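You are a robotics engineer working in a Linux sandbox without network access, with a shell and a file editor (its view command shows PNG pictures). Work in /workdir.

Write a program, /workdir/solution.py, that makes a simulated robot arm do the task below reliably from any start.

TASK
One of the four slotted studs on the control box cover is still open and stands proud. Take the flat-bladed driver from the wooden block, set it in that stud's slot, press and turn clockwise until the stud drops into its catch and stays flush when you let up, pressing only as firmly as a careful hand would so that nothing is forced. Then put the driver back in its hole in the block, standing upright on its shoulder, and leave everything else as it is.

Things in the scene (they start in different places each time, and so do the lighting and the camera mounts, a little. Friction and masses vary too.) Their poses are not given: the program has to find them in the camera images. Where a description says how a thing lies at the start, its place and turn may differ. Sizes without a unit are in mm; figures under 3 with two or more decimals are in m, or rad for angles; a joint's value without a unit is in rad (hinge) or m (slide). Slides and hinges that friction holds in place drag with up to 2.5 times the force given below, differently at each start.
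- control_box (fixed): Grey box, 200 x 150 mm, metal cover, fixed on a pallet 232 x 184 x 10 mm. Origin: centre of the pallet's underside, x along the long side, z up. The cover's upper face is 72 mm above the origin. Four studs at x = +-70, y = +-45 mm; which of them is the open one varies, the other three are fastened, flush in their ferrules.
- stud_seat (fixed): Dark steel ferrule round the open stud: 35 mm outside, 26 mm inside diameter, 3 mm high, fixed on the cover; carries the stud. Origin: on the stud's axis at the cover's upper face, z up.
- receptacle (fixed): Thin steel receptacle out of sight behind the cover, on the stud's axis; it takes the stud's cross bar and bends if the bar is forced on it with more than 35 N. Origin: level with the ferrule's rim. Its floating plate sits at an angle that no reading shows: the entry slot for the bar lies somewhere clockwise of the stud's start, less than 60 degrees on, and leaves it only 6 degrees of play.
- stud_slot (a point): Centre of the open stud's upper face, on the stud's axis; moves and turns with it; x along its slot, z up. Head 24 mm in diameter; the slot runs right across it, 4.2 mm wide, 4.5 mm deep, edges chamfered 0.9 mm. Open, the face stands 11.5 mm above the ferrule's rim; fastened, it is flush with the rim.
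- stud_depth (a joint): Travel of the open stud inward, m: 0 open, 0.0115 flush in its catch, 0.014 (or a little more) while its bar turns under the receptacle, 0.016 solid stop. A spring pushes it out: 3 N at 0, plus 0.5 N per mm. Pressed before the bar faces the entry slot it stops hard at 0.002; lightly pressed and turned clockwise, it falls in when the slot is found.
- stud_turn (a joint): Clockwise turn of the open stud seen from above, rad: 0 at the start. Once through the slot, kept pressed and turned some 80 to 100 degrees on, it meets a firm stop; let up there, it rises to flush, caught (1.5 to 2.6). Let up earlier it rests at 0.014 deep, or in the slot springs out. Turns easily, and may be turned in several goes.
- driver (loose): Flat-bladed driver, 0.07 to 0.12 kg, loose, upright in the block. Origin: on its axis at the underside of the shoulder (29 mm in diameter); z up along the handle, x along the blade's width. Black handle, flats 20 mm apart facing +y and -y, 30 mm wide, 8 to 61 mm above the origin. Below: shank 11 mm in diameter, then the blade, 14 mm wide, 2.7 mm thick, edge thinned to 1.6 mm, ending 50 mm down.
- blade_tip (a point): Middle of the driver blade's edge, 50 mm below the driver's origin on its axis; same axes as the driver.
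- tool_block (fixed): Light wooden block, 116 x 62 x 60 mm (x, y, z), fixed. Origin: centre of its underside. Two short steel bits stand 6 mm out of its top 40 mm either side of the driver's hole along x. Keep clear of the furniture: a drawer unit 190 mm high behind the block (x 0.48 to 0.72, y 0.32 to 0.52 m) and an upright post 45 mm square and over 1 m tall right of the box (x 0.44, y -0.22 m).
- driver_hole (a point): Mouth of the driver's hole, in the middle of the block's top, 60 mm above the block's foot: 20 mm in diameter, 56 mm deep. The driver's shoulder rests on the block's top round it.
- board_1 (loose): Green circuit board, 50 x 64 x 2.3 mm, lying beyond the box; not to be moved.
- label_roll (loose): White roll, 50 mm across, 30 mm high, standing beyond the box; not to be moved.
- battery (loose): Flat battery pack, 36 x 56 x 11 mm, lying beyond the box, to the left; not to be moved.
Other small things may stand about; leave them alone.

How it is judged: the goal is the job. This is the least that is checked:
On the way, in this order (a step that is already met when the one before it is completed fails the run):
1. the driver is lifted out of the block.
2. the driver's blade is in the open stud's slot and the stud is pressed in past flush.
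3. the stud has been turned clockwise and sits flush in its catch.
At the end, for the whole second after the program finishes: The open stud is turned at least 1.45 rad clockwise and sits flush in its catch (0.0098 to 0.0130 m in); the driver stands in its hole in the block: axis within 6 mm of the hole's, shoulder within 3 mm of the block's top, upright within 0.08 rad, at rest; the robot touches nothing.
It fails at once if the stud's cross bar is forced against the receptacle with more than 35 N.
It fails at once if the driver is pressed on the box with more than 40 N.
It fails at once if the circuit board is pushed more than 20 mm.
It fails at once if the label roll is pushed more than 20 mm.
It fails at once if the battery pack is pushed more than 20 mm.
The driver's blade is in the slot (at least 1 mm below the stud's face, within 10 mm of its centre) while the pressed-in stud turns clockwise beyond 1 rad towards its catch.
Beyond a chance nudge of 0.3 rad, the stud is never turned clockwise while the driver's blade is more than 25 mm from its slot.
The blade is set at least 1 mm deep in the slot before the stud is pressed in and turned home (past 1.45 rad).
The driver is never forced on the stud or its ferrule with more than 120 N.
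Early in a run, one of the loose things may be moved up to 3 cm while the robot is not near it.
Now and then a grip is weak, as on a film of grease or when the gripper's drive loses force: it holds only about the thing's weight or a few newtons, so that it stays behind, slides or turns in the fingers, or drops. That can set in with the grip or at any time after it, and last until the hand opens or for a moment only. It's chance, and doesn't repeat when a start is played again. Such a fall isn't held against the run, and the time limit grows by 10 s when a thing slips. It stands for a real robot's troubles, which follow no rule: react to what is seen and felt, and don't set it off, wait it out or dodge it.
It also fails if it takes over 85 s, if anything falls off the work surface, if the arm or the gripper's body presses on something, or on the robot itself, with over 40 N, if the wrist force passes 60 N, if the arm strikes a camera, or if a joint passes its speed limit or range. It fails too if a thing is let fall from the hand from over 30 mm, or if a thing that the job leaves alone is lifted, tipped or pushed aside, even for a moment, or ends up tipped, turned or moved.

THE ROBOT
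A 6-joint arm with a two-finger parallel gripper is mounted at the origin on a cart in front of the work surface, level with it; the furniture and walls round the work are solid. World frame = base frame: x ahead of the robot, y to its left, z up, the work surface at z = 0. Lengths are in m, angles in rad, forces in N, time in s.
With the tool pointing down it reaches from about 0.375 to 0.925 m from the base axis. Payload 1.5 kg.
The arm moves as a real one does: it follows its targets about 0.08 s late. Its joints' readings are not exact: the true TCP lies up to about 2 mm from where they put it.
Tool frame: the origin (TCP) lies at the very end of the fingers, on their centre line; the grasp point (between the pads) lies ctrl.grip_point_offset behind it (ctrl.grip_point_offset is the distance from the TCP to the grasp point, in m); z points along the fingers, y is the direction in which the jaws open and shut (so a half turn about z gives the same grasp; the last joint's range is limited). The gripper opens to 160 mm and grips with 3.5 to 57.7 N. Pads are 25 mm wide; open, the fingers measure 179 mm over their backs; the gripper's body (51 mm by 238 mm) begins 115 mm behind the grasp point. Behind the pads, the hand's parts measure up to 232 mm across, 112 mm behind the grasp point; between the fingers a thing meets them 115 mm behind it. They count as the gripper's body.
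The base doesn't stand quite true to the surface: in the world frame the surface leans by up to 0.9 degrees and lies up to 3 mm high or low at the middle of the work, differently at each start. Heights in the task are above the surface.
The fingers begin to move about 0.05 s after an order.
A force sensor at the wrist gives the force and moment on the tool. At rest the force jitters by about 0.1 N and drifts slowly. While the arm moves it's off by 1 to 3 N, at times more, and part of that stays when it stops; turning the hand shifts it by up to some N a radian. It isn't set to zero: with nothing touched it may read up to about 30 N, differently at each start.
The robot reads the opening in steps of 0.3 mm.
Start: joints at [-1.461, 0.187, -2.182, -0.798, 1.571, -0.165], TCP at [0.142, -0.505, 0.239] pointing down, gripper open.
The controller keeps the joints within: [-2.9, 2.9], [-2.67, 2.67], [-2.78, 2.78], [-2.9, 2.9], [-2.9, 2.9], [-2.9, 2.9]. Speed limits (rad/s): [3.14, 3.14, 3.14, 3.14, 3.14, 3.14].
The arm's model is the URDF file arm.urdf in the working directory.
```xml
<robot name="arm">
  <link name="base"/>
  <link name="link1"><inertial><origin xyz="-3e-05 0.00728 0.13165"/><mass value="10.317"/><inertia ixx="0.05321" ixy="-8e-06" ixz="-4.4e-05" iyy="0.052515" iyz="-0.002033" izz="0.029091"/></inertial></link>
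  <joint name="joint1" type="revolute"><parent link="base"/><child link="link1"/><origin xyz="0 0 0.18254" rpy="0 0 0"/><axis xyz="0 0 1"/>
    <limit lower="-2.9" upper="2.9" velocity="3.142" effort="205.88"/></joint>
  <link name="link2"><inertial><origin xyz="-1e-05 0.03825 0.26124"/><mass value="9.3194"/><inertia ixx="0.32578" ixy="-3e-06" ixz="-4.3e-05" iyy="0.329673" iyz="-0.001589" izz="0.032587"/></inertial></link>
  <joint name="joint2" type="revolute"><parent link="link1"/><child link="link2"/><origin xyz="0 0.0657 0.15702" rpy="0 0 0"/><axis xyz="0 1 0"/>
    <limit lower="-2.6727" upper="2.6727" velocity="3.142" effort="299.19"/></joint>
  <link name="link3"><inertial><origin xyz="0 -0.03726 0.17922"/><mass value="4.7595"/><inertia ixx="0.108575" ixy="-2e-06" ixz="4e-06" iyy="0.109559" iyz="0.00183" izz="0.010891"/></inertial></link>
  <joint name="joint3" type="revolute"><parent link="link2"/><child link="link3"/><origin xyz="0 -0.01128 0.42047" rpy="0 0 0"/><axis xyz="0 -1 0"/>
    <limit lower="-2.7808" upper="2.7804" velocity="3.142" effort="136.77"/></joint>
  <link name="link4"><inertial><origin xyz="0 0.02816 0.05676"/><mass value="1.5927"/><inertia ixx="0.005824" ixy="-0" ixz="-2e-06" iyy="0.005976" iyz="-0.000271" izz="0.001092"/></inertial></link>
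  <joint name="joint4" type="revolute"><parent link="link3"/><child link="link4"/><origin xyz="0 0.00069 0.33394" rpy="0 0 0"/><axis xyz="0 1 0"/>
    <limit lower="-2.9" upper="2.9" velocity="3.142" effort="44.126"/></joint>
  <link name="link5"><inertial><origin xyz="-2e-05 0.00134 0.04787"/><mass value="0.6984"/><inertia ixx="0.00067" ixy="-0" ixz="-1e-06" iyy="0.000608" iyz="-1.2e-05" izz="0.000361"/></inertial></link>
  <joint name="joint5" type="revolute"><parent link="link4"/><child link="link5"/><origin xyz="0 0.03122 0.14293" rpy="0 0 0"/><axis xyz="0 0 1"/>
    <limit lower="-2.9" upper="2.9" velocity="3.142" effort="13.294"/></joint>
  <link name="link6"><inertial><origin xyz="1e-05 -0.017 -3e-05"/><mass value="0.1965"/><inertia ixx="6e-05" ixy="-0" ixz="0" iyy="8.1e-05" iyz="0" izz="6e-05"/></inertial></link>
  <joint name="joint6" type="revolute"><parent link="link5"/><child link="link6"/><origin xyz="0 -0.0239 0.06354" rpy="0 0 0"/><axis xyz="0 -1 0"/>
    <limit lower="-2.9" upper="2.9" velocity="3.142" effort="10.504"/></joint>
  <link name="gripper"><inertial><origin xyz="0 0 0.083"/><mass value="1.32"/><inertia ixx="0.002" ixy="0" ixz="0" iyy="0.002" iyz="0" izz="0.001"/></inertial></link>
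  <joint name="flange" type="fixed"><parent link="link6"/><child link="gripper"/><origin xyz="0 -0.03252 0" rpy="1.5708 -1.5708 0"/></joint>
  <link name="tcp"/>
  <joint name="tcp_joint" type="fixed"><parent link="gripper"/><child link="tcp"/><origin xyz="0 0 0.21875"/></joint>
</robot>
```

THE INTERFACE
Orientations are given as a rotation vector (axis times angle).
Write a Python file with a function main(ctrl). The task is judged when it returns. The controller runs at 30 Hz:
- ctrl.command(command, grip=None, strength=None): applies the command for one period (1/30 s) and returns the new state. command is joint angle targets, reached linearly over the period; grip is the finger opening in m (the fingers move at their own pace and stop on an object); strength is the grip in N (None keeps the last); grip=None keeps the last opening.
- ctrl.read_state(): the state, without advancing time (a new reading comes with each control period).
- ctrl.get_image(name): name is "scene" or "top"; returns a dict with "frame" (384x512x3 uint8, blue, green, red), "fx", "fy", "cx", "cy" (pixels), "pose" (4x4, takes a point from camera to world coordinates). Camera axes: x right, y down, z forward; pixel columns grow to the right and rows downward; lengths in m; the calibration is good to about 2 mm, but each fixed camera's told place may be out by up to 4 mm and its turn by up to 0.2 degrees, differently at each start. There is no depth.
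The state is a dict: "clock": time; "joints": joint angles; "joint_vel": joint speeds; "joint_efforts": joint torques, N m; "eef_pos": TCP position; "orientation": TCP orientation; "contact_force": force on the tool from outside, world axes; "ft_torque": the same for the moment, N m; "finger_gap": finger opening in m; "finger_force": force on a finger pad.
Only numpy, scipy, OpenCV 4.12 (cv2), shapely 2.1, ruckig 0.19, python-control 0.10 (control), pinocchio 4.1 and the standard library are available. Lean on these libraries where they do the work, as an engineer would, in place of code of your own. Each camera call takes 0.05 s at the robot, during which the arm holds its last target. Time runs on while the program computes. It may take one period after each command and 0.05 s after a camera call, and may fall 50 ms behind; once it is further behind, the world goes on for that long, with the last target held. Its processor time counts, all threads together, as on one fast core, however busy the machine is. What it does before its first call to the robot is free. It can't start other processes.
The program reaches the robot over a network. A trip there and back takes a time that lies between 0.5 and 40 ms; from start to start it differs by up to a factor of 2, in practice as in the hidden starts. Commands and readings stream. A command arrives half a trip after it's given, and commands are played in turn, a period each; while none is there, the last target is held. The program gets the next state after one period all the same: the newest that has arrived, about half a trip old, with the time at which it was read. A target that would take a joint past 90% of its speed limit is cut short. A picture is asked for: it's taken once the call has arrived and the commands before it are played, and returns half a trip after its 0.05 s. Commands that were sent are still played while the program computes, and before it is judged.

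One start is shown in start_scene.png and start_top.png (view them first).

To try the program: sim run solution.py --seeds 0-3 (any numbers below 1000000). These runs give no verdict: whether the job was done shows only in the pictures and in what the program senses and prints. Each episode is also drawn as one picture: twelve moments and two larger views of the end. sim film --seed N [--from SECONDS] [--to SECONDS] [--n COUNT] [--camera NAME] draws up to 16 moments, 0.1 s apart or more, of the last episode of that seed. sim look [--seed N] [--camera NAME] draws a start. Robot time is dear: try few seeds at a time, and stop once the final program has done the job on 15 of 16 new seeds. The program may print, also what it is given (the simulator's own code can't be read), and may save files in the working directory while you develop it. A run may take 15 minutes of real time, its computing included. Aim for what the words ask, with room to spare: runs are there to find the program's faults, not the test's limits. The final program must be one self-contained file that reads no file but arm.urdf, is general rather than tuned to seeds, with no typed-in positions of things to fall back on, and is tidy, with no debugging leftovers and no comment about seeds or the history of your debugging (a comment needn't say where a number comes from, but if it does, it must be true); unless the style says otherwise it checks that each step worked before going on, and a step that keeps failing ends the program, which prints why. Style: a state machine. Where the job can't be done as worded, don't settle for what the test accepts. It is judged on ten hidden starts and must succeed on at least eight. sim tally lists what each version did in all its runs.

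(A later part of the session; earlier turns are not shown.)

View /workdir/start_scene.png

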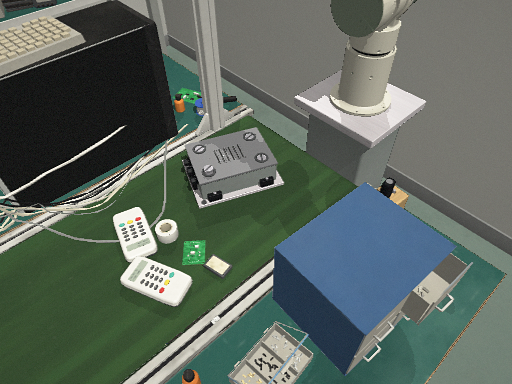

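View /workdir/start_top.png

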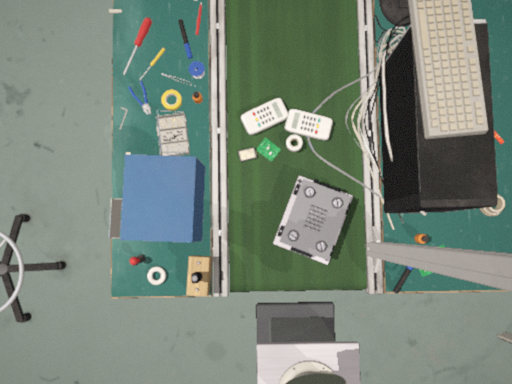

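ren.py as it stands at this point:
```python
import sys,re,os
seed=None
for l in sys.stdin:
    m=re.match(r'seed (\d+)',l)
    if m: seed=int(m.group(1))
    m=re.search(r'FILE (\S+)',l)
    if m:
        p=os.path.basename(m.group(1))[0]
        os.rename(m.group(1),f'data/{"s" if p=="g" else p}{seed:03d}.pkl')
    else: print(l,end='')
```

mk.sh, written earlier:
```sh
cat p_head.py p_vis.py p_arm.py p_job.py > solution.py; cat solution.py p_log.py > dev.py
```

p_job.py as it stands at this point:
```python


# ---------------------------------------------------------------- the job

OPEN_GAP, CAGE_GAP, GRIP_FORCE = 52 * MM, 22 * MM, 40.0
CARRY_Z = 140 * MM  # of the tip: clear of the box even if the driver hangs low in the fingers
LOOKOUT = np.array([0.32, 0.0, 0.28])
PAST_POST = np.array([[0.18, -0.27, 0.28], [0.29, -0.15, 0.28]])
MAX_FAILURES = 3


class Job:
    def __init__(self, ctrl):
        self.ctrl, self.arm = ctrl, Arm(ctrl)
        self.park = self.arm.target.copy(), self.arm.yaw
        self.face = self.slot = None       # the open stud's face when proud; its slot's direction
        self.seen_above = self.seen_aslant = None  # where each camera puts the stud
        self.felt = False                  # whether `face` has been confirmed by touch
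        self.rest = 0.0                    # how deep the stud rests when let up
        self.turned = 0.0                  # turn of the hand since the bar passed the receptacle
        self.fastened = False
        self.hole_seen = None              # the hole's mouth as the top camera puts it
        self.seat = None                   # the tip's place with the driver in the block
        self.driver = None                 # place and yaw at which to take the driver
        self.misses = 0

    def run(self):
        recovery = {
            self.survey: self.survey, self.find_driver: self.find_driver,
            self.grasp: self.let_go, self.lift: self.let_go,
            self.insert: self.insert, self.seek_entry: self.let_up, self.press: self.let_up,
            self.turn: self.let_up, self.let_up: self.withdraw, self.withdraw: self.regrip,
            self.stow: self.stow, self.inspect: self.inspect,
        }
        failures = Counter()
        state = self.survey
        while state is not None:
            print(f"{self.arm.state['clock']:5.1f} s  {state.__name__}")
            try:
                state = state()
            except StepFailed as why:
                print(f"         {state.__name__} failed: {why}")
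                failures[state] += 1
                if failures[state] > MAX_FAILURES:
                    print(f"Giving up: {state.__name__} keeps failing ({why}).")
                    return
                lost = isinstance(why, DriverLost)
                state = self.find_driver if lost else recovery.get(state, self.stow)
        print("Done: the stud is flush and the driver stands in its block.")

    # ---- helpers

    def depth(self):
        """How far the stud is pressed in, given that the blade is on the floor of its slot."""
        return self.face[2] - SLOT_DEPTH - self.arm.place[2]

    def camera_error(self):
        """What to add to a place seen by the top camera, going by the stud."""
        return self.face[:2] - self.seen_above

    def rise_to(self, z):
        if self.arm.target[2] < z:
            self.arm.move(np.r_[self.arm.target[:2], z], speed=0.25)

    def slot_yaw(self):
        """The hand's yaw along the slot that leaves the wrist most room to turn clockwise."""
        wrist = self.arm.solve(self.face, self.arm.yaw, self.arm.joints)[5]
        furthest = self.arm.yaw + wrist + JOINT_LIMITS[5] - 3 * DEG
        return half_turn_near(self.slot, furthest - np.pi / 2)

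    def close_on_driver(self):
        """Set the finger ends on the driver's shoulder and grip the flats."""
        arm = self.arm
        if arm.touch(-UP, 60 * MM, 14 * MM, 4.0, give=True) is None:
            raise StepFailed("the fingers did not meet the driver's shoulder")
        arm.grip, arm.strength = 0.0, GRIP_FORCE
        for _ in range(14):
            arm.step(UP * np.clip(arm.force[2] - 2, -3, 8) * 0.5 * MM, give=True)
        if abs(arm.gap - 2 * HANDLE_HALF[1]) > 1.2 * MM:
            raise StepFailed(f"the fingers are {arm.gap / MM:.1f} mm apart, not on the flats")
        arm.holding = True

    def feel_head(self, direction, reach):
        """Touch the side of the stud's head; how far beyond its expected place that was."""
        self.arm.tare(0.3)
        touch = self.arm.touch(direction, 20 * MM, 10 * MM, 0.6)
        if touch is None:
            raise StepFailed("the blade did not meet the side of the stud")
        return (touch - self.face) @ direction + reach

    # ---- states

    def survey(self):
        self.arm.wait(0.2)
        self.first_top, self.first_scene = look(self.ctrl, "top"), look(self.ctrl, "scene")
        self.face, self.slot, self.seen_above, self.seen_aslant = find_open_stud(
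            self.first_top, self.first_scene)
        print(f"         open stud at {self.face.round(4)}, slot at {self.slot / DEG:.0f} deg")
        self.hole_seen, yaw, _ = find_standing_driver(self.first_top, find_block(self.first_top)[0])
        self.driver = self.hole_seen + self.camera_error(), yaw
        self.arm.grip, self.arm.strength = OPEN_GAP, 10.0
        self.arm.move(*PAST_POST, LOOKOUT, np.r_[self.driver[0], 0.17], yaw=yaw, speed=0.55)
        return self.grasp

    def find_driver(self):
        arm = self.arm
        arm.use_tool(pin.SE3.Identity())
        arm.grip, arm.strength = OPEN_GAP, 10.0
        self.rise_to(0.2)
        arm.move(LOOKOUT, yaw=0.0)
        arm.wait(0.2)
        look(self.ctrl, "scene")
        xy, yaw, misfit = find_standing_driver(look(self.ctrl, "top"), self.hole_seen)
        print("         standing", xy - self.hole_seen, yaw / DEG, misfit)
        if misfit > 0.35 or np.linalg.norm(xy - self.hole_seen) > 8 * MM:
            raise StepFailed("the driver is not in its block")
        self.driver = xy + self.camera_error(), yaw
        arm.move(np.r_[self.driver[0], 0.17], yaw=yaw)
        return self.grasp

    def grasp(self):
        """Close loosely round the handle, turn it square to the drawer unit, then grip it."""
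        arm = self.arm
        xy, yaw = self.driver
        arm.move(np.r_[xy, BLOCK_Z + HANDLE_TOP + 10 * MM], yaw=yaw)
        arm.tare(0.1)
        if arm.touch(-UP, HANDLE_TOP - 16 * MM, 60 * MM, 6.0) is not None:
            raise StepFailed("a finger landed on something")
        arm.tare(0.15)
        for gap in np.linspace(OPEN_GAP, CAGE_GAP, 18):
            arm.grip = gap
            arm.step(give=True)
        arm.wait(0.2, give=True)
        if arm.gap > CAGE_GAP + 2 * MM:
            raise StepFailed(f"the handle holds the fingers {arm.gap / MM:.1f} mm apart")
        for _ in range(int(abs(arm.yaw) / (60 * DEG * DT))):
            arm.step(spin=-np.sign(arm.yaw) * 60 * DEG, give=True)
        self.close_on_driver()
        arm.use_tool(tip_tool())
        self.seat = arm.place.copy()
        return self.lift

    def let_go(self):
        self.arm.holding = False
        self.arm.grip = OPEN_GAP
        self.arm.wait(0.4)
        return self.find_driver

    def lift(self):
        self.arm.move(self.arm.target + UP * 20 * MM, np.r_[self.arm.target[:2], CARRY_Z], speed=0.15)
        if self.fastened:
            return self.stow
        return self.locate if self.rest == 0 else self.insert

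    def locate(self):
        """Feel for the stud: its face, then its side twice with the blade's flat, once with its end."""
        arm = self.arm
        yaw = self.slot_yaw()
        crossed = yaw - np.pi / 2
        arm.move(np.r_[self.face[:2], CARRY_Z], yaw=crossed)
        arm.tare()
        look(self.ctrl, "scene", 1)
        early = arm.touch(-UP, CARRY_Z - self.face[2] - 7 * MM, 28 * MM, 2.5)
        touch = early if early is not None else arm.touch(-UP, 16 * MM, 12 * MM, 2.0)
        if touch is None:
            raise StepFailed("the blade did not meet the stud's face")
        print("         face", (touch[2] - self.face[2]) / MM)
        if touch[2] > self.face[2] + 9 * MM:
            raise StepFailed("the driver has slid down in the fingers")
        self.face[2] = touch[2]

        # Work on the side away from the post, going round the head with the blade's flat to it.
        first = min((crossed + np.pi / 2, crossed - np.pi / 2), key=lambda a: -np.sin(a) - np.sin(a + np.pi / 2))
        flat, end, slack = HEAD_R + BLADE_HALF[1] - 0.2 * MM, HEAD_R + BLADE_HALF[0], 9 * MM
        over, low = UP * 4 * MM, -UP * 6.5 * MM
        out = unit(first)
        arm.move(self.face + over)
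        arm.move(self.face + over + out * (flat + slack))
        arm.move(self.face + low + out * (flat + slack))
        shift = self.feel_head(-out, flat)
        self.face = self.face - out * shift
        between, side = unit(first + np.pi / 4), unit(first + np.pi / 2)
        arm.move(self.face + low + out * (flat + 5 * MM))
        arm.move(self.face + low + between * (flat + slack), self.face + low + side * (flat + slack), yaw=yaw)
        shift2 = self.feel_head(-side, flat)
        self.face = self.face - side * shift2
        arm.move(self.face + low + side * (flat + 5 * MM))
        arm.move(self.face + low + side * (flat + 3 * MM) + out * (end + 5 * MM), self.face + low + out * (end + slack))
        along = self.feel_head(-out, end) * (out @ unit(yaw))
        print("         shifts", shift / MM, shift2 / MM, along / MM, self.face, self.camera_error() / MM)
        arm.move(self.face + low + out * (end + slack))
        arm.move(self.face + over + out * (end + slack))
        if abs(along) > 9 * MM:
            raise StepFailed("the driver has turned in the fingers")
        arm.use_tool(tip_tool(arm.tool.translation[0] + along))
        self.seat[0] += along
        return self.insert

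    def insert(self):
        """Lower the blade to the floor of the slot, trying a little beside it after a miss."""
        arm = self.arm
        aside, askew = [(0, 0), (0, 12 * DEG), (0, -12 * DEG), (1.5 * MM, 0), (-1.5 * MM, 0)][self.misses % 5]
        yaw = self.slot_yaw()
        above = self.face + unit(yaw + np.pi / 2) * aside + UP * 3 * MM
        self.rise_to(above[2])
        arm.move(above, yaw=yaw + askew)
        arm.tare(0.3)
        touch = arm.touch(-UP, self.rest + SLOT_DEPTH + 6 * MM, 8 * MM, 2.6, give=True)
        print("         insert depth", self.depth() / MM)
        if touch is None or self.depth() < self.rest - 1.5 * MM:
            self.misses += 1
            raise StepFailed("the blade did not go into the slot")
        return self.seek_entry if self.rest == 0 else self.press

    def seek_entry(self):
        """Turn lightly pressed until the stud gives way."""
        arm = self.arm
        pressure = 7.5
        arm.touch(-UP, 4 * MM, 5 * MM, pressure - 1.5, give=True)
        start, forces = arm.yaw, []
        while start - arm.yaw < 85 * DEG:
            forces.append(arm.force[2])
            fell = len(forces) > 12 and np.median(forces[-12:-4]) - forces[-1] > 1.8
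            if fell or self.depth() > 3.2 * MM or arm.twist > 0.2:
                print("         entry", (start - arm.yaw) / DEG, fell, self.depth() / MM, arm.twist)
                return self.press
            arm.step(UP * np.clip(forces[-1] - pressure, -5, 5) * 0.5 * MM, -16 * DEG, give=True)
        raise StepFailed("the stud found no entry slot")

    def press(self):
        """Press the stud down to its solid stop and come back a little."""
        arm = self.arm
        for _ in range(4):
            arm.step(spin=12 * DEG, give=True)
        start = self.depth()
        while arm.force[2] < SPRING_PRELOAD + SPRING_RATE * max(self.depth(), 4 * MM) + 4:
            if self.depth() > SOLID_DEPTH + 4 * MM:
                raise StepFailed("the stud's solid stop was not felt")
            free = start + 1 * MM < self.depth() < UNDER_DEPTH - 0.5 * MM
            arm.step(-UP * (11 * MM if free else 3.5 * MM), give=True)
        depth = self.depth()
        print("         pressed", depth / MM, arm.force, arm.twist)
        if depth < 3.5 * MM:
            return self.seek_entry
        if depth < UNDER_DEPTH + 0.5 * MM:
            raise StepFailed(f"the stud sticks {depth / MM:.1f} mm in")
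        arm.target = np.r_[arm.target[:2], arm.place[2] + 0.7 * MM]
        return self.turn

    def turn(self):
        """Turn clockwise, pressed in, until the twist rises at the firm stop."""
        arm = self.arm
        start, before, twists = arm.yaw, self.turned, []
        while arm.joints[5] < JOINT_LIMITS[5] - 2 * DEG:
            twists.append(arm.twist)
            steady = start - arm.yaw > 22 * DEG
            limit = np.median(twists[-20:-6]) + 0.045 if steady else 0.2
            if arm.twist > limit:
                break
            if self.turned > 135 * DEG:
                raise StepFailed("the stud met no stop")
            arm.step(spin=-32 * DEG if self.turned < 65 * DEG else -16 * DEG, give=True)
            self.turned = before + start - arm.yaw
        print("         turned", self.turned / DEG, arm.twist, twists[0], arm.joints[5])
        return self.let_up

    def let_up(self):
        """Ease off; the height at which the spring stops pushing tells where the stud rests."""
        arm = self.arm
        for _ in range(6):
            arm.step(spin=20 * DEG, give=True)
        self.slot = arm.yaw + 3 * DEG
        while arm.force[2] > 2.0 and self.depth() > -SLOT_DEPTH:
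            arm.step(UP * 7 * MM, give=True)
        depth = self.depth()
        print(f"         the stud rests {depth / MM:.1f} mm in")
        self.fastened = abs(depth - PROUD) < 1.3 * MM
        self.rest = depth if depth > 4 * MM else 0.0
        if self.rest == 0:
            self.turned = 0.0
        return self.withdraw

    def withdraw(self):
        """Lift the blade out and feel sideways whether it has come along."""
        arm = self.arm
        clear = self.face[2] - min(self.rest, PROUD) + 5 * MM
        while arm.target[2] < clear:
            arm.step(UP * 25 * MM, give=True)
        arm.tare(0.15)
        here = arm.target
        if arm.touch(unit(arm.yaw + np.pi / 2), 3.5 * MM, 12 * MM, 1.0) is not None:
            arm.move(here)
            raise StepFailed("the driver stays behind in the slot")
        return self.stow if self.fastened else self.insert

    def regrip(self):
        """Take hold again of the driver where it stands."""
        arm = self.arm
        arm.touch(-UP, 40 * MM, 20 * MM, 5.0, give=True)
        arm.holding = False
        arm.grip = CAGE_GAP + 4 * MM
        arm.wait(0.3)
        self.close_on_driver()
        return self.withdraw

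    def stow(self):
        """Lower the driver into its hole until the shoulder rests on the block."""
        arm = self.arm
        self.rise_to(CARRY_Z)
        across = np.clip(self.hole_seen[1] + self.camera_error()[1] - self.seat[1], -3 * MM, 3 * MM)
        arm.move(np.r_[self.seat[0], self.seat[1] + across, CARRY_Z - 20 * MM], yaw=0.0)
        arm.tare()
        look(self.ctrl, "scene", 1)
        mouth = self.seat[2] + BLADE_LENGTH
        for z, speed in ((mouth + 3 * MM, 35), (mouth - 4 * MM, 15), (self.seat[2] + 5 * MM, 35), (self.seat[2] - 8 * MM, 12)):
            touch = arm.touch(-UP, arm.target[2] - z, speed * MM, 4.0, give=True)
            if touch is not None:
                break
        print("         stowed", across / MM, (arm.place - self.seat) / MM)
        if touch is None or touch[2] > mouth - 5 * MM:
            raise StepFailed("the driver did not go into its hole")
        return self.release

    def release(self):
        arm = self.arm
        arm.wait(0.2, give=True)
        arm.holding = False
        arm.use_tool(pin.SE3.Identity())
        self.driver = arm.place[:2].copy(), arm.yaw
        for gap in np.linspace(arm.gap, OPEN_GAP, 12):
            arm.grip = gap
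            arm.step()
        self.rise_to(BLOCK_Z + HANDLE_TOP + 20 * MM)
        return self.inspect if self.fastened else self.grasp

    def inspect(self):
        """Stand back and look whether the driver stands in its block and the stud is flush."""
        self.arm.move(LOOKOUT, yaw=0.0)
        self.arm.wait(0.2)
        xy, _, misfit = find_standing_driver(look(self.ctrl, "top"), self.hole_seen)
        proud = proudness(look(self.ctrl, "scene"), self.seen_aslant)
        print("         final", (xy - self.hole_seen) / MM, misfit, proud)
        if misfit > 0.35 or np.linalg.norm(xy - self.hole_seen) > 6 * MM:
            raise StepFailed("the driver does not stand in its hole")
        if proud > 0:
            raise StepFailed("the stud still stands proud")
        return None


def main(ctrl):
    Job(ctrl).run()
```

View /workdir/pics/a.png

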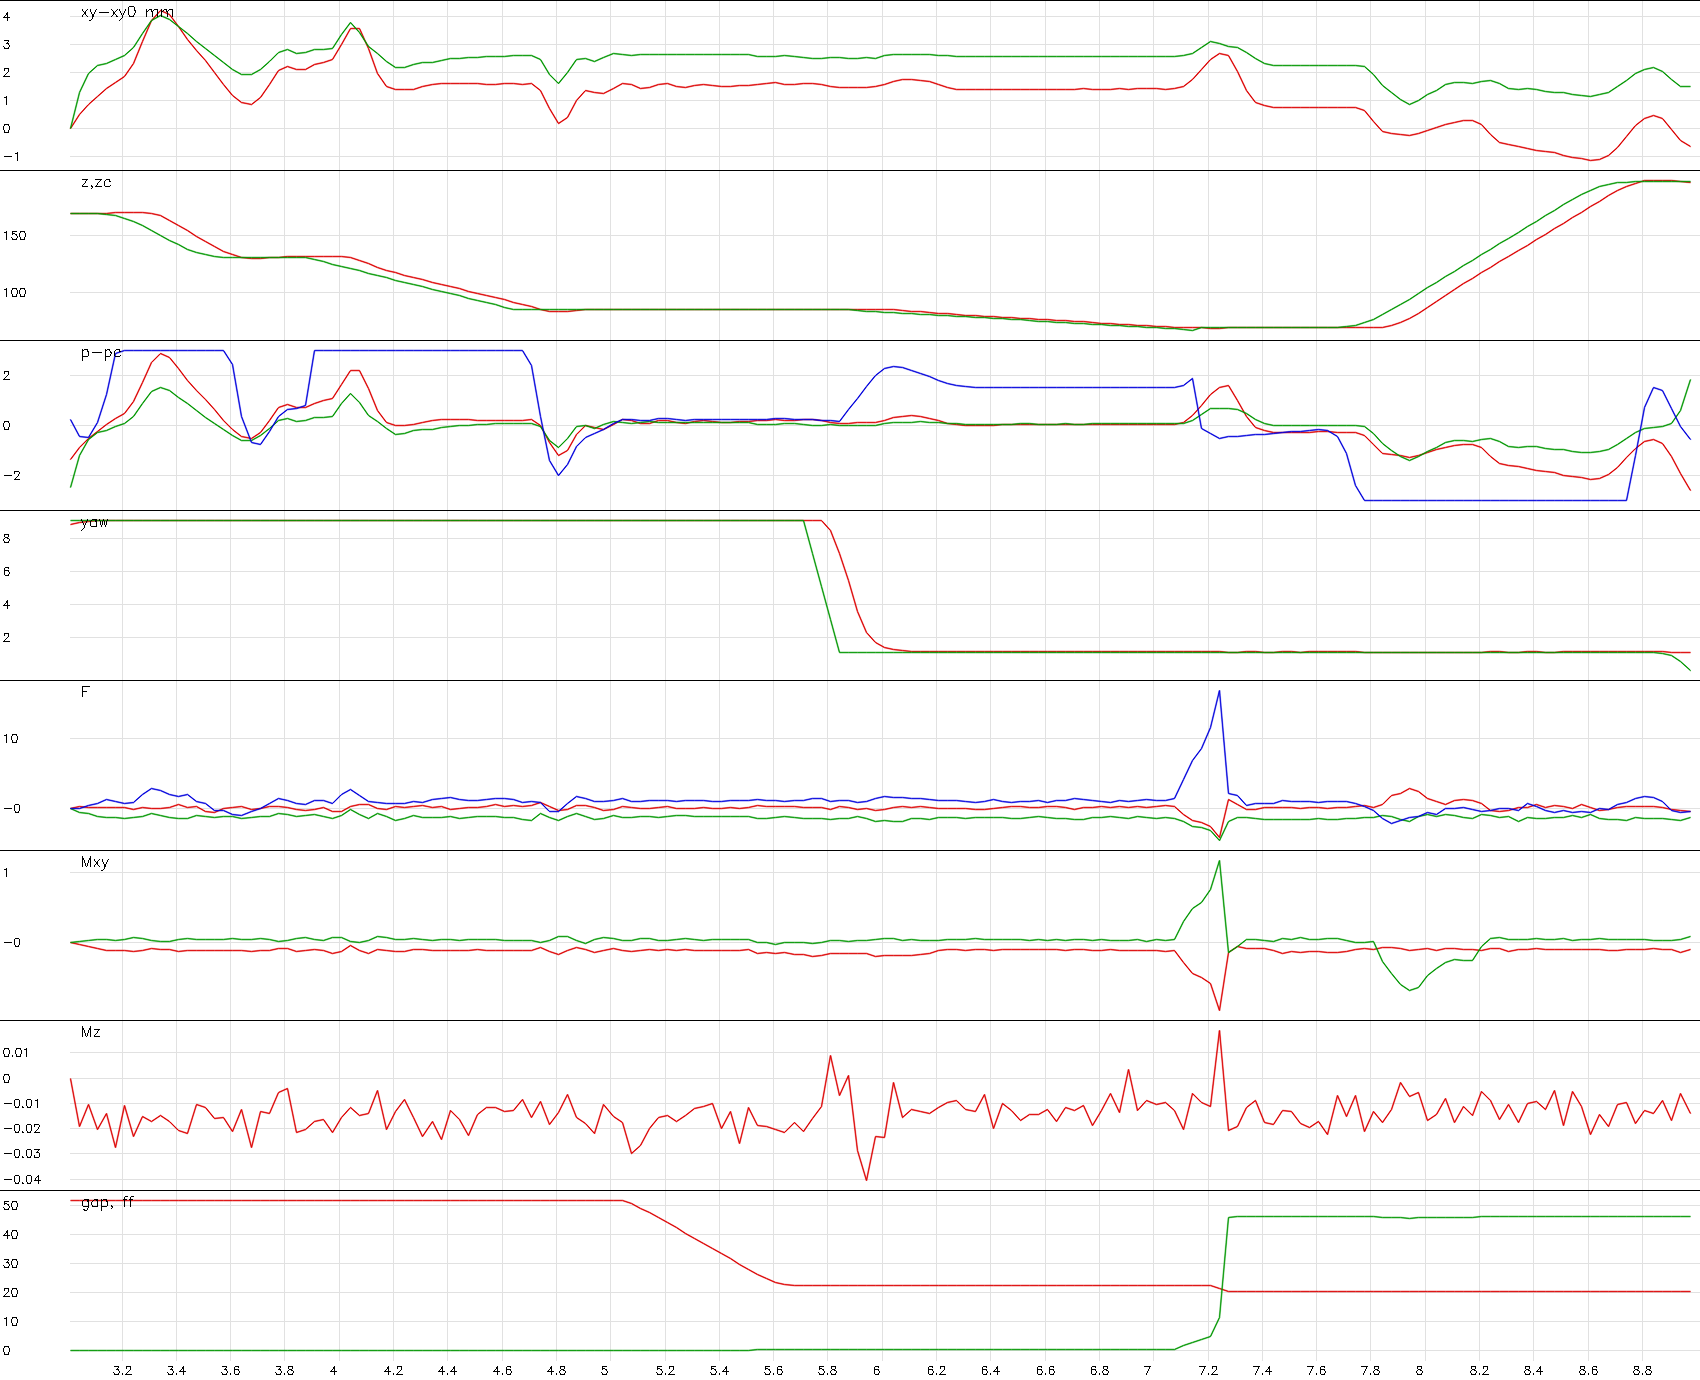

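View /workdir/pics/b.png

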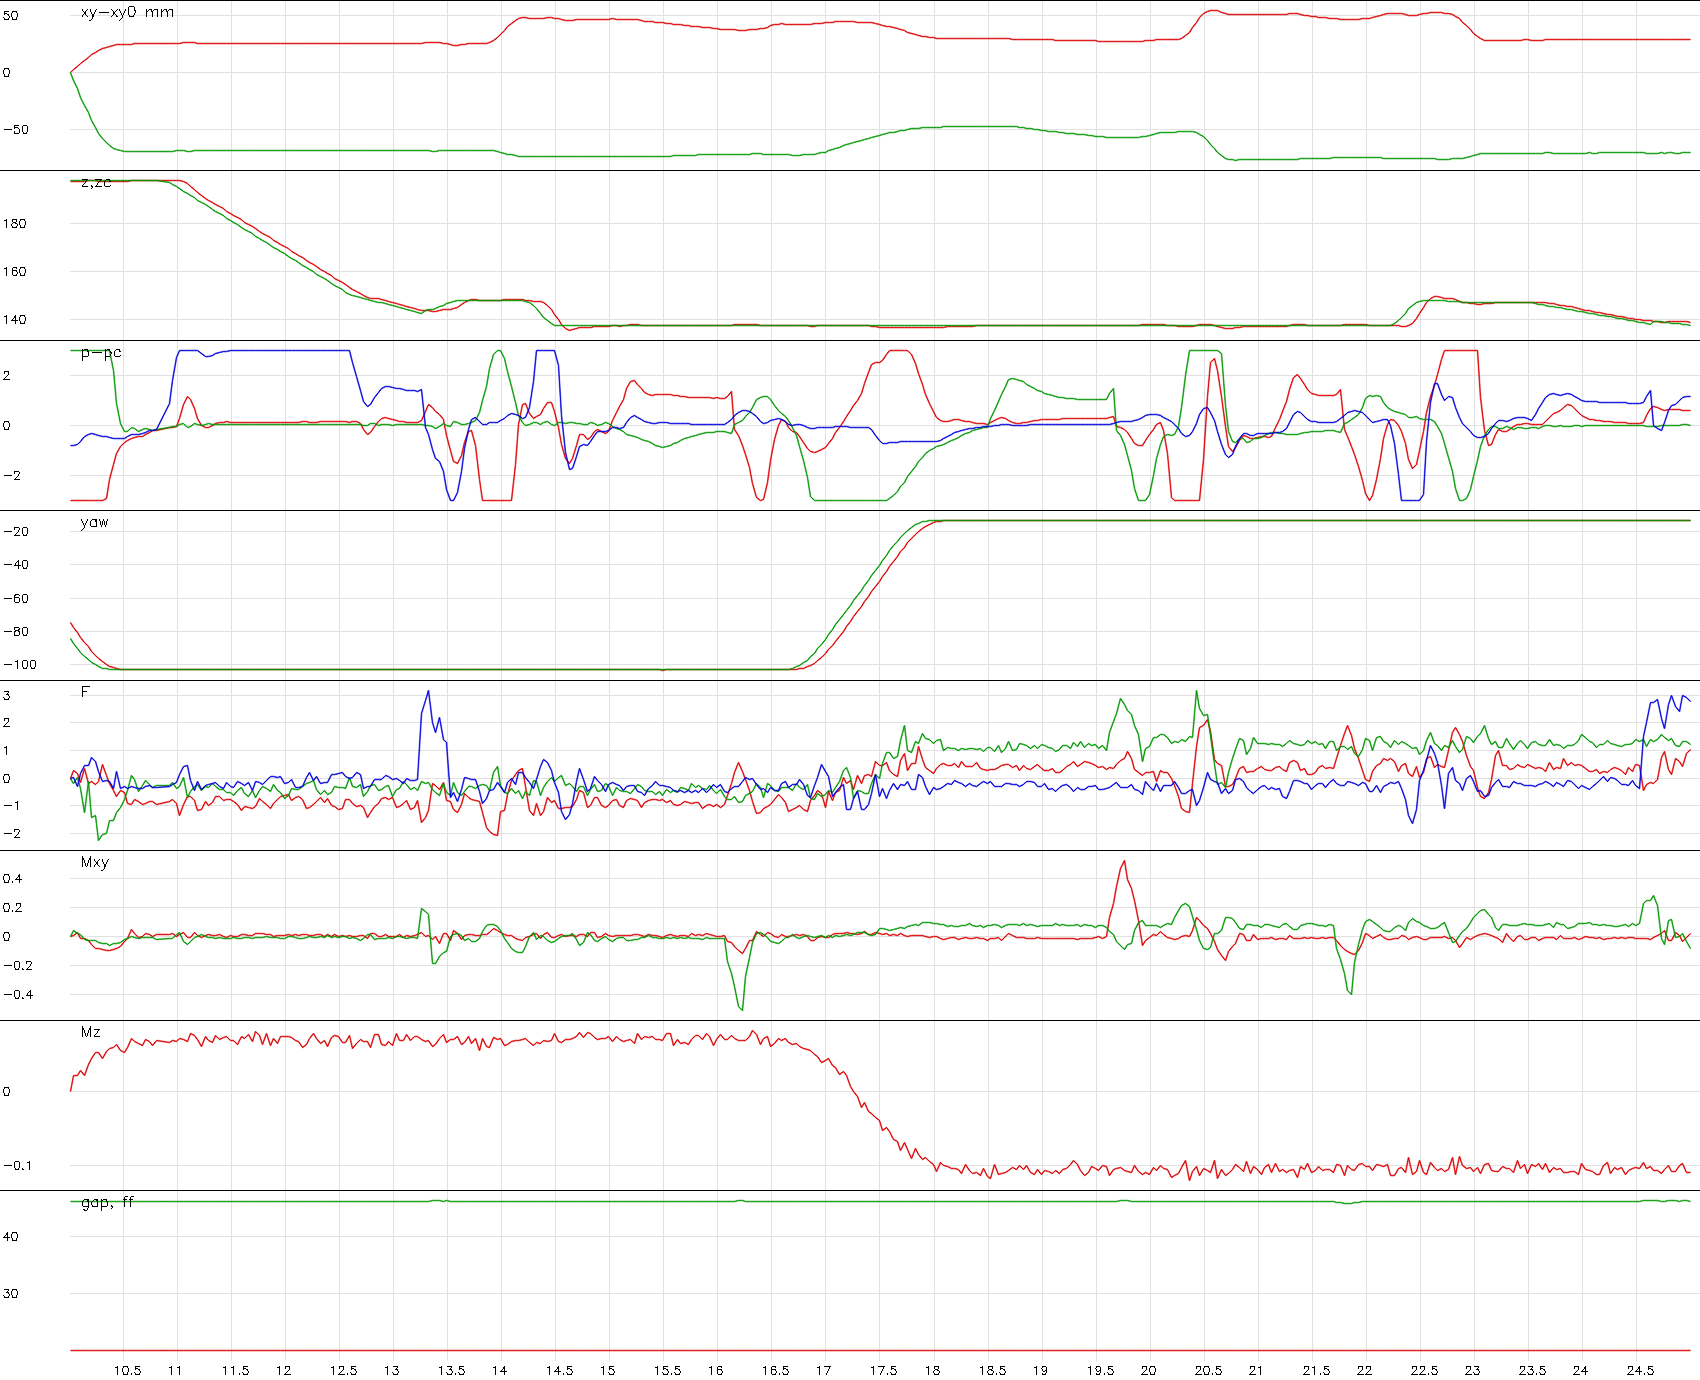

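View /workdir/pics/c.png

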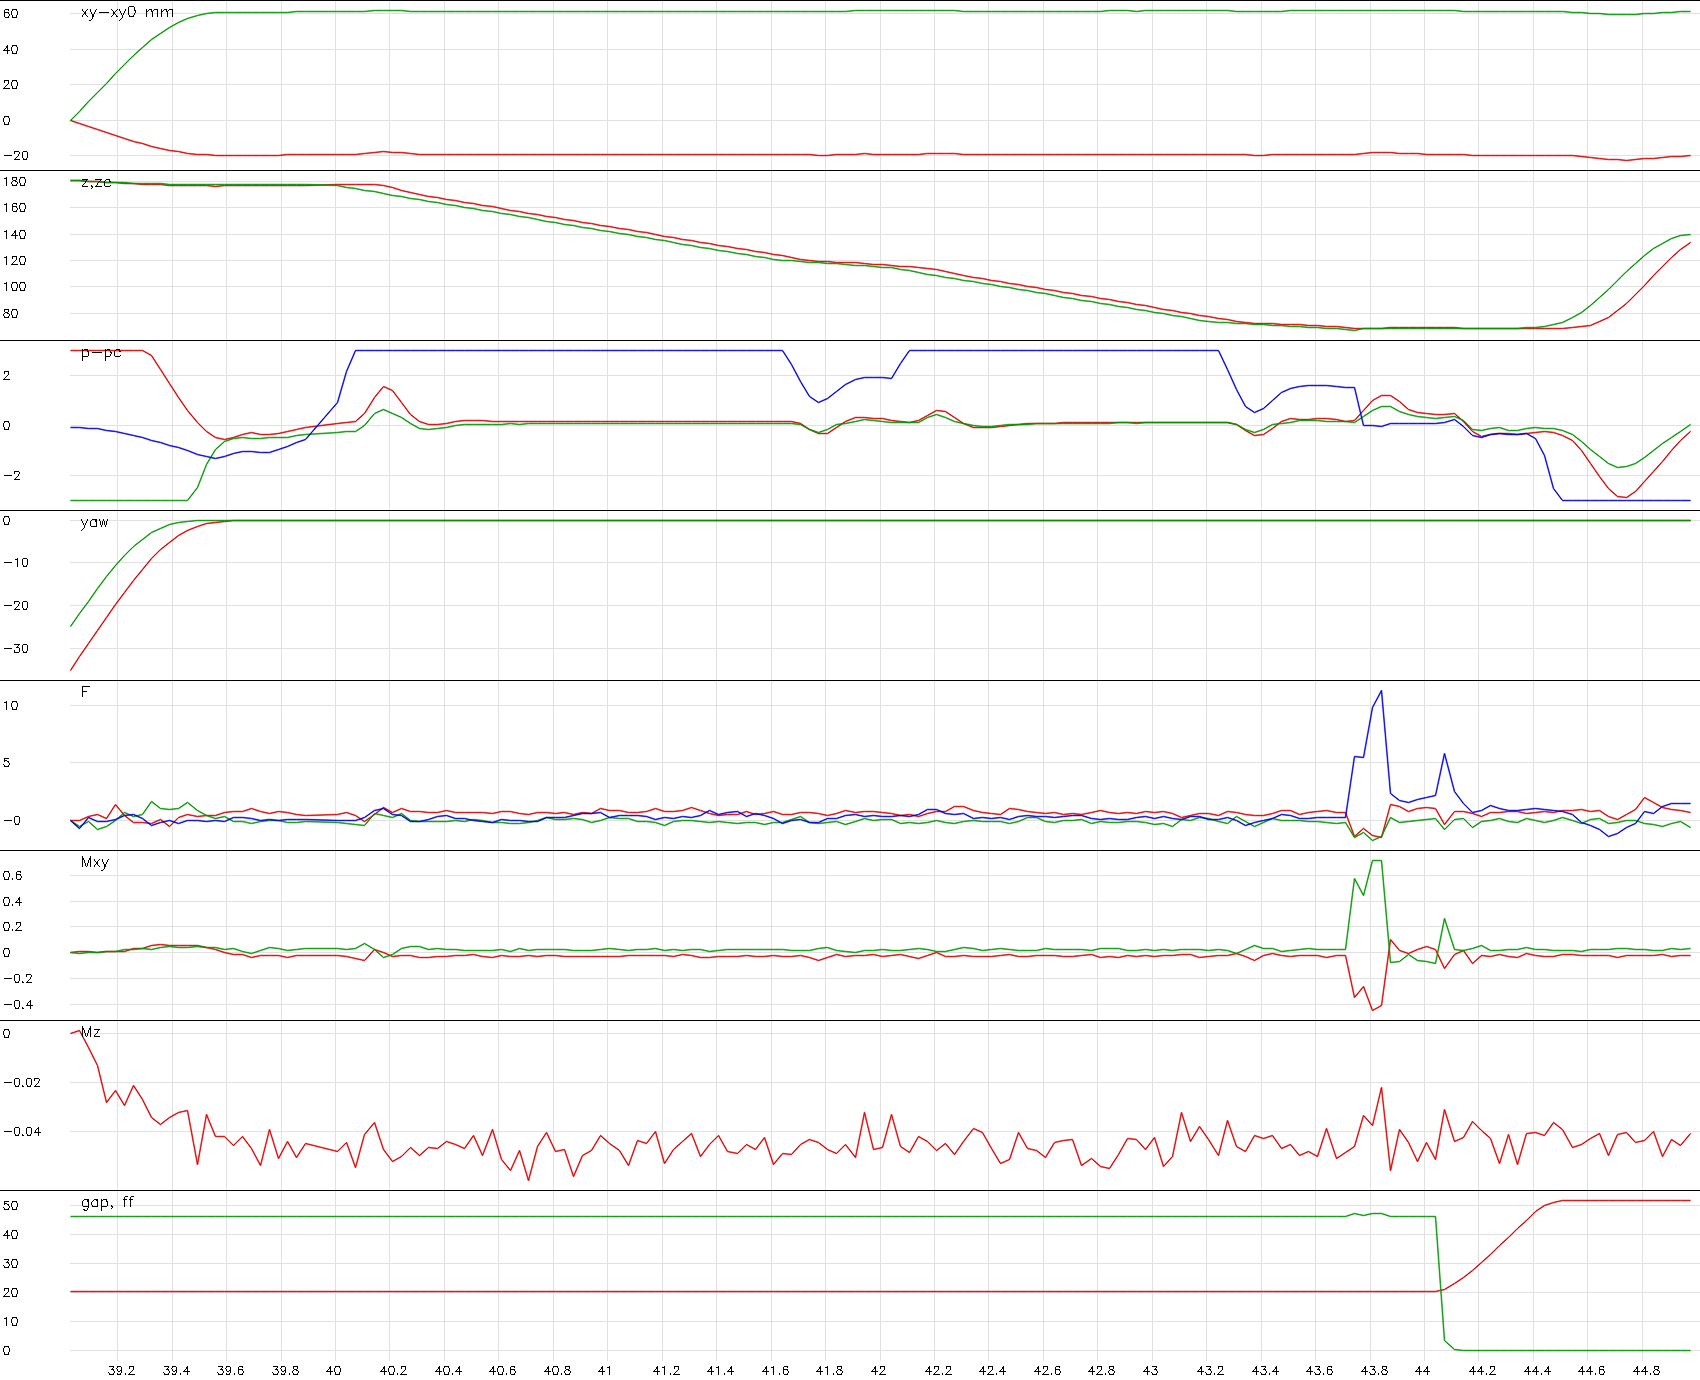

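```bash
cd /workdir; python3 - <<'E'
s=open('p_job.py').read()
a=s.index('    def insert(self):');b=s.index('    def withdraw(self):')
s=s[:a]+'''    def insert(self):
        """Lower the blade to the floor of the slot, trying a little beside it after a miss."""
        arm = self.arm
        aside, askew = [(0, 0), (0, 14 * DEG), (0, -14 * DEG), (2 * MM, 0), (-2 * MM, 0)][self.misses % 5]
        yaw = self.slot_yaw()
        above = self.face + unit(yaw + np.pi / 2) * aside + UP * 3 * MM
        self.rise_to(above[2])
        arm.move(above, yaw=yaw + askew)
        arm.tare(0.3)
        touch = arm.touch(-UP, SOLID_DEPTH + SLOT_DEPTH + 6 * MM, 8 * MM, 2.6, give=True)
        print("         insert depth", self.depth() / MM)
        if touch is None or self.depth() < self.rest - 1.5 * MM:
            self.misses += 1
            raise StepFailed("the blade did not go into the slot")
        self.slot, self.drag = yaw + askew, STUD_DRAG
        return self.seek_entry if self.rest == 0 else self.press

    def seek_entry(self):
        """Turn lightly pressed until the stud gives way; go back over the range if it doesn't."""
        arm = self.arm
        depths, forces, twists = [], [], []
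        while self.depth() < 3.2 * MM:
            depths.append(self.depth())
            forces.append(arm.force[2])
            twists.append(arm.twist)
            spin = 0.0
            if len(depths) > 10 and max(forces) > LIGHT_PRESS - 2:
                if self.sweep < 0 and self.stud_turn > 75 * DEG:
                    self.sweep = 1
                if self.sweep > 0 and self.stud_turn < -10 * DEG:
                    self.sweep = -1
                    raise StepFailed("the stud found no entry slot")
                spin = self.sweep * 16 * DEG
            elif len(depths) > 90:
                raise StepFailed("the stud does not push back")
            if spin and len(depths) > 24:
                sank = depths[-1] - np.median(depths[-12:-4]) > 0.35 * MM
                eased = np.median(forces[-12:-4]) - forces[-1] > 2.8
                blocked = abs(twists[-1] - np.median(twists[-15:-5])) > STUD_DRAG + 0.03
                if sank or eased or blocked:
                    print("         entry", self.stud_turn / DEG, sank, eased, blocked, self.depth() / MM, arm.twist)
                    self.drag = np.median(twists[-10:]) + (0 if self.sweep < 0 else 2 * STUD_DRAG)
                    break
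            self.drive(np.clip(LIGHT_PRESS - forces[-1], -5, 5) * (0.5 if spin else 0.9) * MM, spin)
        self.entry = self.stud_turn
        return self.press

    def press(self):
        """Press the stud through the entry slot down to its solid stop."""
        arm = self.arm
        for _ in range(4):
            self.drive(0.0, -self.sweep * 14 * DEG)
        start = self.depth()
        while arm.force[2] < SPRING_PRELOAD + SPRING_RATE * max(self.depth(), 7 * MM) + 3.5:
            if self.depth() > SOLID_DEPTH + 4 * MM:
                raise StepFailed("the stud's solid stop was not felt")
            free = start + 1 * MM < self.depth() < UNDER_DEPTH - 0.5 * MM
            self.drive(11 * MM if free else 3.5 * MM)
        print("         pressed", self.depth() / MM, arm.force, arm.twist)
        if self.depth() < 3.2 * MM:
            return self.seek_entry
        if self.depth() < UNDER_DEPTH + 0.7 * MM:
            raise StepFailed(f"the stud sticks {self.depth() / MM:.1f} mm in")
        return self.turn

    def turn(self):
        """Turn clockwise, held just off the solid stop, until the twist rises at the firm stop."""
        arm = self.arm
        goal, start, twists = self.depth() - 0.7 * MM, arm.yaw, []
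        while arm.joints[5] < JOINT_LIMITS[5] - 2 * DEG:
            twists.append(arm.twist)
            settled = start - arm.yaw > BLADE_PLAY + 15 * DEG
            if arm.twist > (np.median(twists[-20:-6]) + 0.04 if settled else self.drag + 0.08):
                break
            gone = self.stud_turn - self.entry
            if gone > 135 * DEG:
                raise StepFailed("the stud met no stop")
            fast = start - arm.yaw > 10 * DEG and gone < 68 * DEG
            self.drive(4 * (goal - self.depth()), -32 * DEG if fast else -15 * DEG)
        print("         turned", self.stud_turn / DEG, (self.stud_turn - self.entry) / DEG, arm.twist, self.drag, arm.joints[5])
        return self.let_up

    def let_up(self):
        """Ease off; the height at which the spring stops pushing tells where the stud rests."""
        arm = self.arm
        ease = (self.slot - arm.yaw) * 0.7
        for _ in range(9):
            self.drive(0.0, ease / (9 * DT))
        while arm.force[2] > 2.0 and self.depth() > -SLOT_DEPTH:
            self.drive(-6 * MM)
        depth = self.depth()
        print(f"         the stud rests {depth / MM:.1f} mm in, turned by {self.stud_turn / DEG:.0f} deg")
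        home = self.stud_turn - self.entry > 60 * DEG
        self.fastened = home and abs(depth - PROUD) < 1.4 * MM
        self.rest = depth if depth > PROUD - 1.4 * MM else 0.0
        return self.withdraw

'''+s[b:]
s=s.replace('''    def close_on_driver(self):''','''    def drive(self, sink, spin=0.0):
        """One period with the blade in the slot; the stud follows once the play is taken up."""
        self.arm.step(-UP * sink, spin, give=True)
        slot = np.clip(self.slot, self.arm.yaw - BLADE_PLAY, self.arm.yaw + BLADE_PLAY)
        self.stud_turn += self.slot - slot
        self.slot = slot

    def close_on_driver(self):''')
s=s.replace('''14 * MM, 4.0, give=True) is None''','''12 * MM, 3.0, give=True) is None''')
s=s.replace('''        arm.grip, arm.strength = 0.0, GRIP_FORCE
        for _ in range(14):
''','''        for period in range(18):
            if period == 8:
                arm.grip, arm.strength = 0.0, GRIP_FORCE
''')
s=s.replace('''        self.turned = 0.0                  # turn of the hand since the bar passed the receptacle
''','''        self.stud_turn = self.entry = 0.0  # the stud's clockwise turn: now, and at the entry slot
        self.sweep = -1                    # the sense in which the entry slot is sought
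        self.drag = STUD_DRAG              # the twist that is read while the stud turns freely
''')
s=s.replace('MAX_FAILURES = 3','LIGHT_PRESS, STUD_DRAG, BLADE_PLAY = 8.0, 0.07, 13 * DEG\nMAX_FAILURES = 4')
open('p_job.py','w').write(s)
E
sh mk.sh; sim run dev.py --seeds 2-5 | python3 ren.py
```

```text
seed 2: ran (59.1 s, 0.23 s of it while the program computed)
  peaks (forces smoothed over 0.04 s; joint_speed as a share of its limit): {'wrist_N': 15.72, 'joint_speed': 0.77}
  printed:
      0.0 s  survey
             open stud at [0.5222 0.0529 0.0848], slot at -29 deg
      3.1 s  grasp
      8.0 s  lift
             lift failed: the driver has left the fingers
      8.6 s  find_driver
             standing [-0.00123604  0.00015793] -1.038468199486232 0.19153080320222374
     12.5 s  grasp
     17.4 s  lift
     18.6 s  locate
             face -1.5852142150911686
             shifts 1.517575307875817 3.123683495492741 -4.518632195324649 [0.51931518 0.05094656 0.08320283] [-3.29706466  0.79119791]
     33.3 s  insert
             insert depth -0.14331607502274246
     35.4 s  seek_entry
             entry 0.0 True False False 1.983727635055832 0.01590201391040495
     36.2 s  press
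             pressed 2.016794073251296 [-2.08084843 -0.11581494 10.75567757] -0.007405336413123771
     36.5 s  seek_entry
             entry 24.600000000000634 False True False 2.133581940270621 0.016955154065577422
     39.2 s  press
             pressed 16.10847996501477 [-3.84980081  0.32225226 14.99642477] 0.0015711190996533552
     41.4 s  turn
             turned 123.46666666666708 98.86666666666645 0.0841671142338281 0.03129272283192081 -0.31707740497079706
     46.0 s  let_up
             the stud rests 11.3 mm in, turned by 123 deg
     47.5 s  withdraw
     48.4 s  stow
             stowed -2.1212692151441614 [ 0.26857002 -1.93166802 -0.06285431]
     54.5 s  release
     55.9 s  inspect
             final [-0.92512133  4.27153062] 0.26382564434371325 -0.4952475137302978
    Done: the stud is flush and the driver stands in its block.
seed 3: ran (50.98 s, 0.23 s of it while the program computed)
  peaks (forces smoothed over 0.04 s; joint_speed as a share of its limit): {'wrist_N': 15.27, 'joint_speed': 0.59}
  printed:
      0.0 s  survey
             open stud at [ 0.6019 -0.1106  0.0848], slot at -26 deg
      3.0 s  grasp
      8.7 s  lift
      9.9 s  locate
             face -3.1098832064029858
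             shifts 2.653126634580609 -2.9287421893007104 -4.410861122714508 [ 0.60074752 -0.10684592  0.08173353] [-0.14993292  4.87819648]
     23.8 s  insert
             insert depth 0.0887336395483801
     25.9 s  seek_entry
             entry 0.0 True False False 2.167196094258181 0.0030206478821279796
     26.7 s  press
             pressed 2.241146408060543 [-1.89348634  0.39782382 10.34922704] -0.0036487382430545833
     27.1 s  seek_entry
             entry 22.466666666666796 True True False 2.585904994748339 0.07285402226814114
     29.7 s  press
             pressed 16.3649953419722 [-2.82962872  1.4109477  15.23495548] 0.05428470626118328
     32.3 s  turn
             turned 121.3333333333331 98.8666666666663 0.11720455449049542 0.09671756119013776 2.476473612281131
     36.9 s  let_up
             the stud rests 11.4 mm in, turned by 121 deg
     38.3 s  withdraw
     39.2 s  stow
             stowed 3.0 [ 0.3544215   3.15413204 -0.02166991]
     46.4 s  release
     47.8 s  inspect
             final [-2.44003369  4.22223946] 0.10243424587434595 -0.5716728137681617
    Done: the stud is flush and the driver stands in its block.
seed 4: ran (50.43 s, 0.21 s of it while the program computed)
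  peaks (forces smoothed over 0.04 s; joint_speed as a share of its limit): {'wrist_N': 15.48, 'joint_speed': 0.59}
  printed:
      0.0 s  survey
             open stud at [ 0.633  -0.0141  0.0875], slot at -20 deg
      3.1 s  grasp
      7.9 s  lift
      9.1 s  locate
             face -0.11555527728367154
             shifts -1.775082626333444 -4.064051003421014 1.1887509210959273 [ 0.63600812 -0.01090703  0.08735499] [4.49882217 0.96099928]
     22.6 s  insert
             insert depth 0.009805053396150232
     24.7 s  seek_entry
             entry 0.0 True False False 2.113725674040279 -0.007154014258831299
     25.5 s  press
             pressed 2.168368266919296 [-1.92166987 -0.21489594 10.12623915] -0.021154322047430472
     25.9 s  seek_entry
             entry 36.333333333333414 True True False 2.539505214260079 0.1543614282859057
     29.4 s  press
             pressed 16.272592120393046 [-4.03038527  0.38356495 15.09061091] 0.12287470955059475
     31.7 s  turn
             turned 134.69999999999965 98.36666666666623 0.23250426289383855 0.16075546370788635 2.767122925302783
     36.2 s  let_up
             the stud rests 11.4 mm in, turned by 135 deg
     37.9 s  withdraw
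     38.7 s  stow
             stowed 3.0 [ 0.42423258  3.21409363 -0.03079343]
     45.9 s  release
     47.2 s  inspect
             final [0.91222386 4.20756995] 0.09036689809575135 -1.017627870673804
    Done: the stud is flush and the driver stands in its block.
seed 5: stopped at 85.00 s: out of time (85.0 s, 0.21 s of it while the program computed)
  peaks (forces smoothed over 0.04 s; joint_speed as a share of its limit): {'wrist_N': 15.65, 'joint_speed': 0.65}
  printed:
      0.0 s  survey
             open stud at [0.6266 0.0069 0.0856], slot at -34 deg
      3.2 s  grasp
      7.9 s  lift
      9.1 s  locate
             face -3.3094940633820733
             shifts 2.287497249295934 -1.147378330230424 -5.558669887049164 [0.62534235 0.00914862 0.08224928] [1.32199815 1.39428157]
     23.9 s  insert
             insert depth -0.10275969778147931
     26.0 s  seek_entry
             entry 0.0 True False False 1.937022586891296 -0.007846187372853974
     26.8 s  press
             pressed 1.9701090791946763 [-2.04857423  0.05159266 10.17631429] -0.016125738572423075
     27.2 s  seek_entry
             entry 15.533333333333834 False True False 2.1684737859997414 0.2367209943438883
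     29.4 s  press
             pressed 16.09301341496596 [-3.87212263 -0.17386579 15.01898782] 0.23369906442983987
     31.7 s  turn
             turned 27.366666666667058 11.833333333333226 0.3189913284903727 0.23619111626952208 -1.96495097307236
     32.5 s  let_up
             the stud rests 13.7 mm in, turned by 27 deg
     33.5 s  withdraw
     34.5 s  insert
             insert depth 13.702399536157206
     38.7 s  press
             pressed 16.076505046625048 [-3.84152315 -0.14603936 14.80991759] -0.023492462965359538
     40.5 s  turn
             turned 33.66666666666697 18.133333333333137 0.15081081882031985 0.07 -1.8540524493962562
     41.5 s  let_up
             the stud rests 13.7 mm in, turned by 34 deg
     42.5 s  withdraw
     43.5 s  insert
             insert depth 13.746764020509449
     47.6 s  press
             pressed 16.072038218922884 [-3.79342963 -0.37991251 14.6994639 ] -0.040627212430542146
     49.4 s  turn
             turned 45.300000000000246 29.766666666666413 0.15148012018584664 0.07 -1.651392262711841
     50.6 s  let_up
             the stud rests 13.7 mm in, turned by 45 deg
     51.5 s  withdraw
     52.6 s  insert
             insert depth 13.751386779709302
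     56.7 s  press
             pressed 16.090896081306045 [-4.10056402  0.22071705 14.93917811] -0.03503750276110874
     58.5 s  turn
             turned 59.06666666666687 43.53333333333303 0.11078631673570664 0.07 -1.4099428628399526
     59.8 s  let_up
             the stud rests 13.7 mm in, turned by 59 deg
     60.8 s  withdraw
     61.8 s  insert
             insert depth 13.75608543480293
     66.0 s  press
             pressed 16.08688020679305 [-3.9529436   0.45398821 14.93878502] -0.030054259948089142
     67.7 s  turn
             turned 72.83333333333348 57.299999999999656 0.07624980585517356 0.07 -1.169912361123724
     69.0 s  let_up
             the stud rests 13.7 mm in, turned by 73 deg
     70.0 s  withdraw
     71.0 s  insert
             insert depth 13.749281237832312
     75.2 s  press
             pressed 16.09419212256217 [-3.90789899  0.84095987 14.88382131] -0.029253331105217006
     76.9 s  turn
             turned 116.96666666666643 101.43333333333258 -0.0217784477320948 0.07 -0.4040348073443985
     80.3 s  let_up
             the stud rests 11.2 mm in, turned by 117 deg
     82.0 s  withdraw
     82.8 s  stow
seed 2 drawn, picture: /workdir/pics/film_28_2.png
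seed 3 drawn, picture: /workdir/pics/film_28_3.png
seed 4 drawn, picture: /workdir/pics/film_28_4.png
seed 5 drawn, picture: /workdir/pics/film_28_5.png
4 run
```

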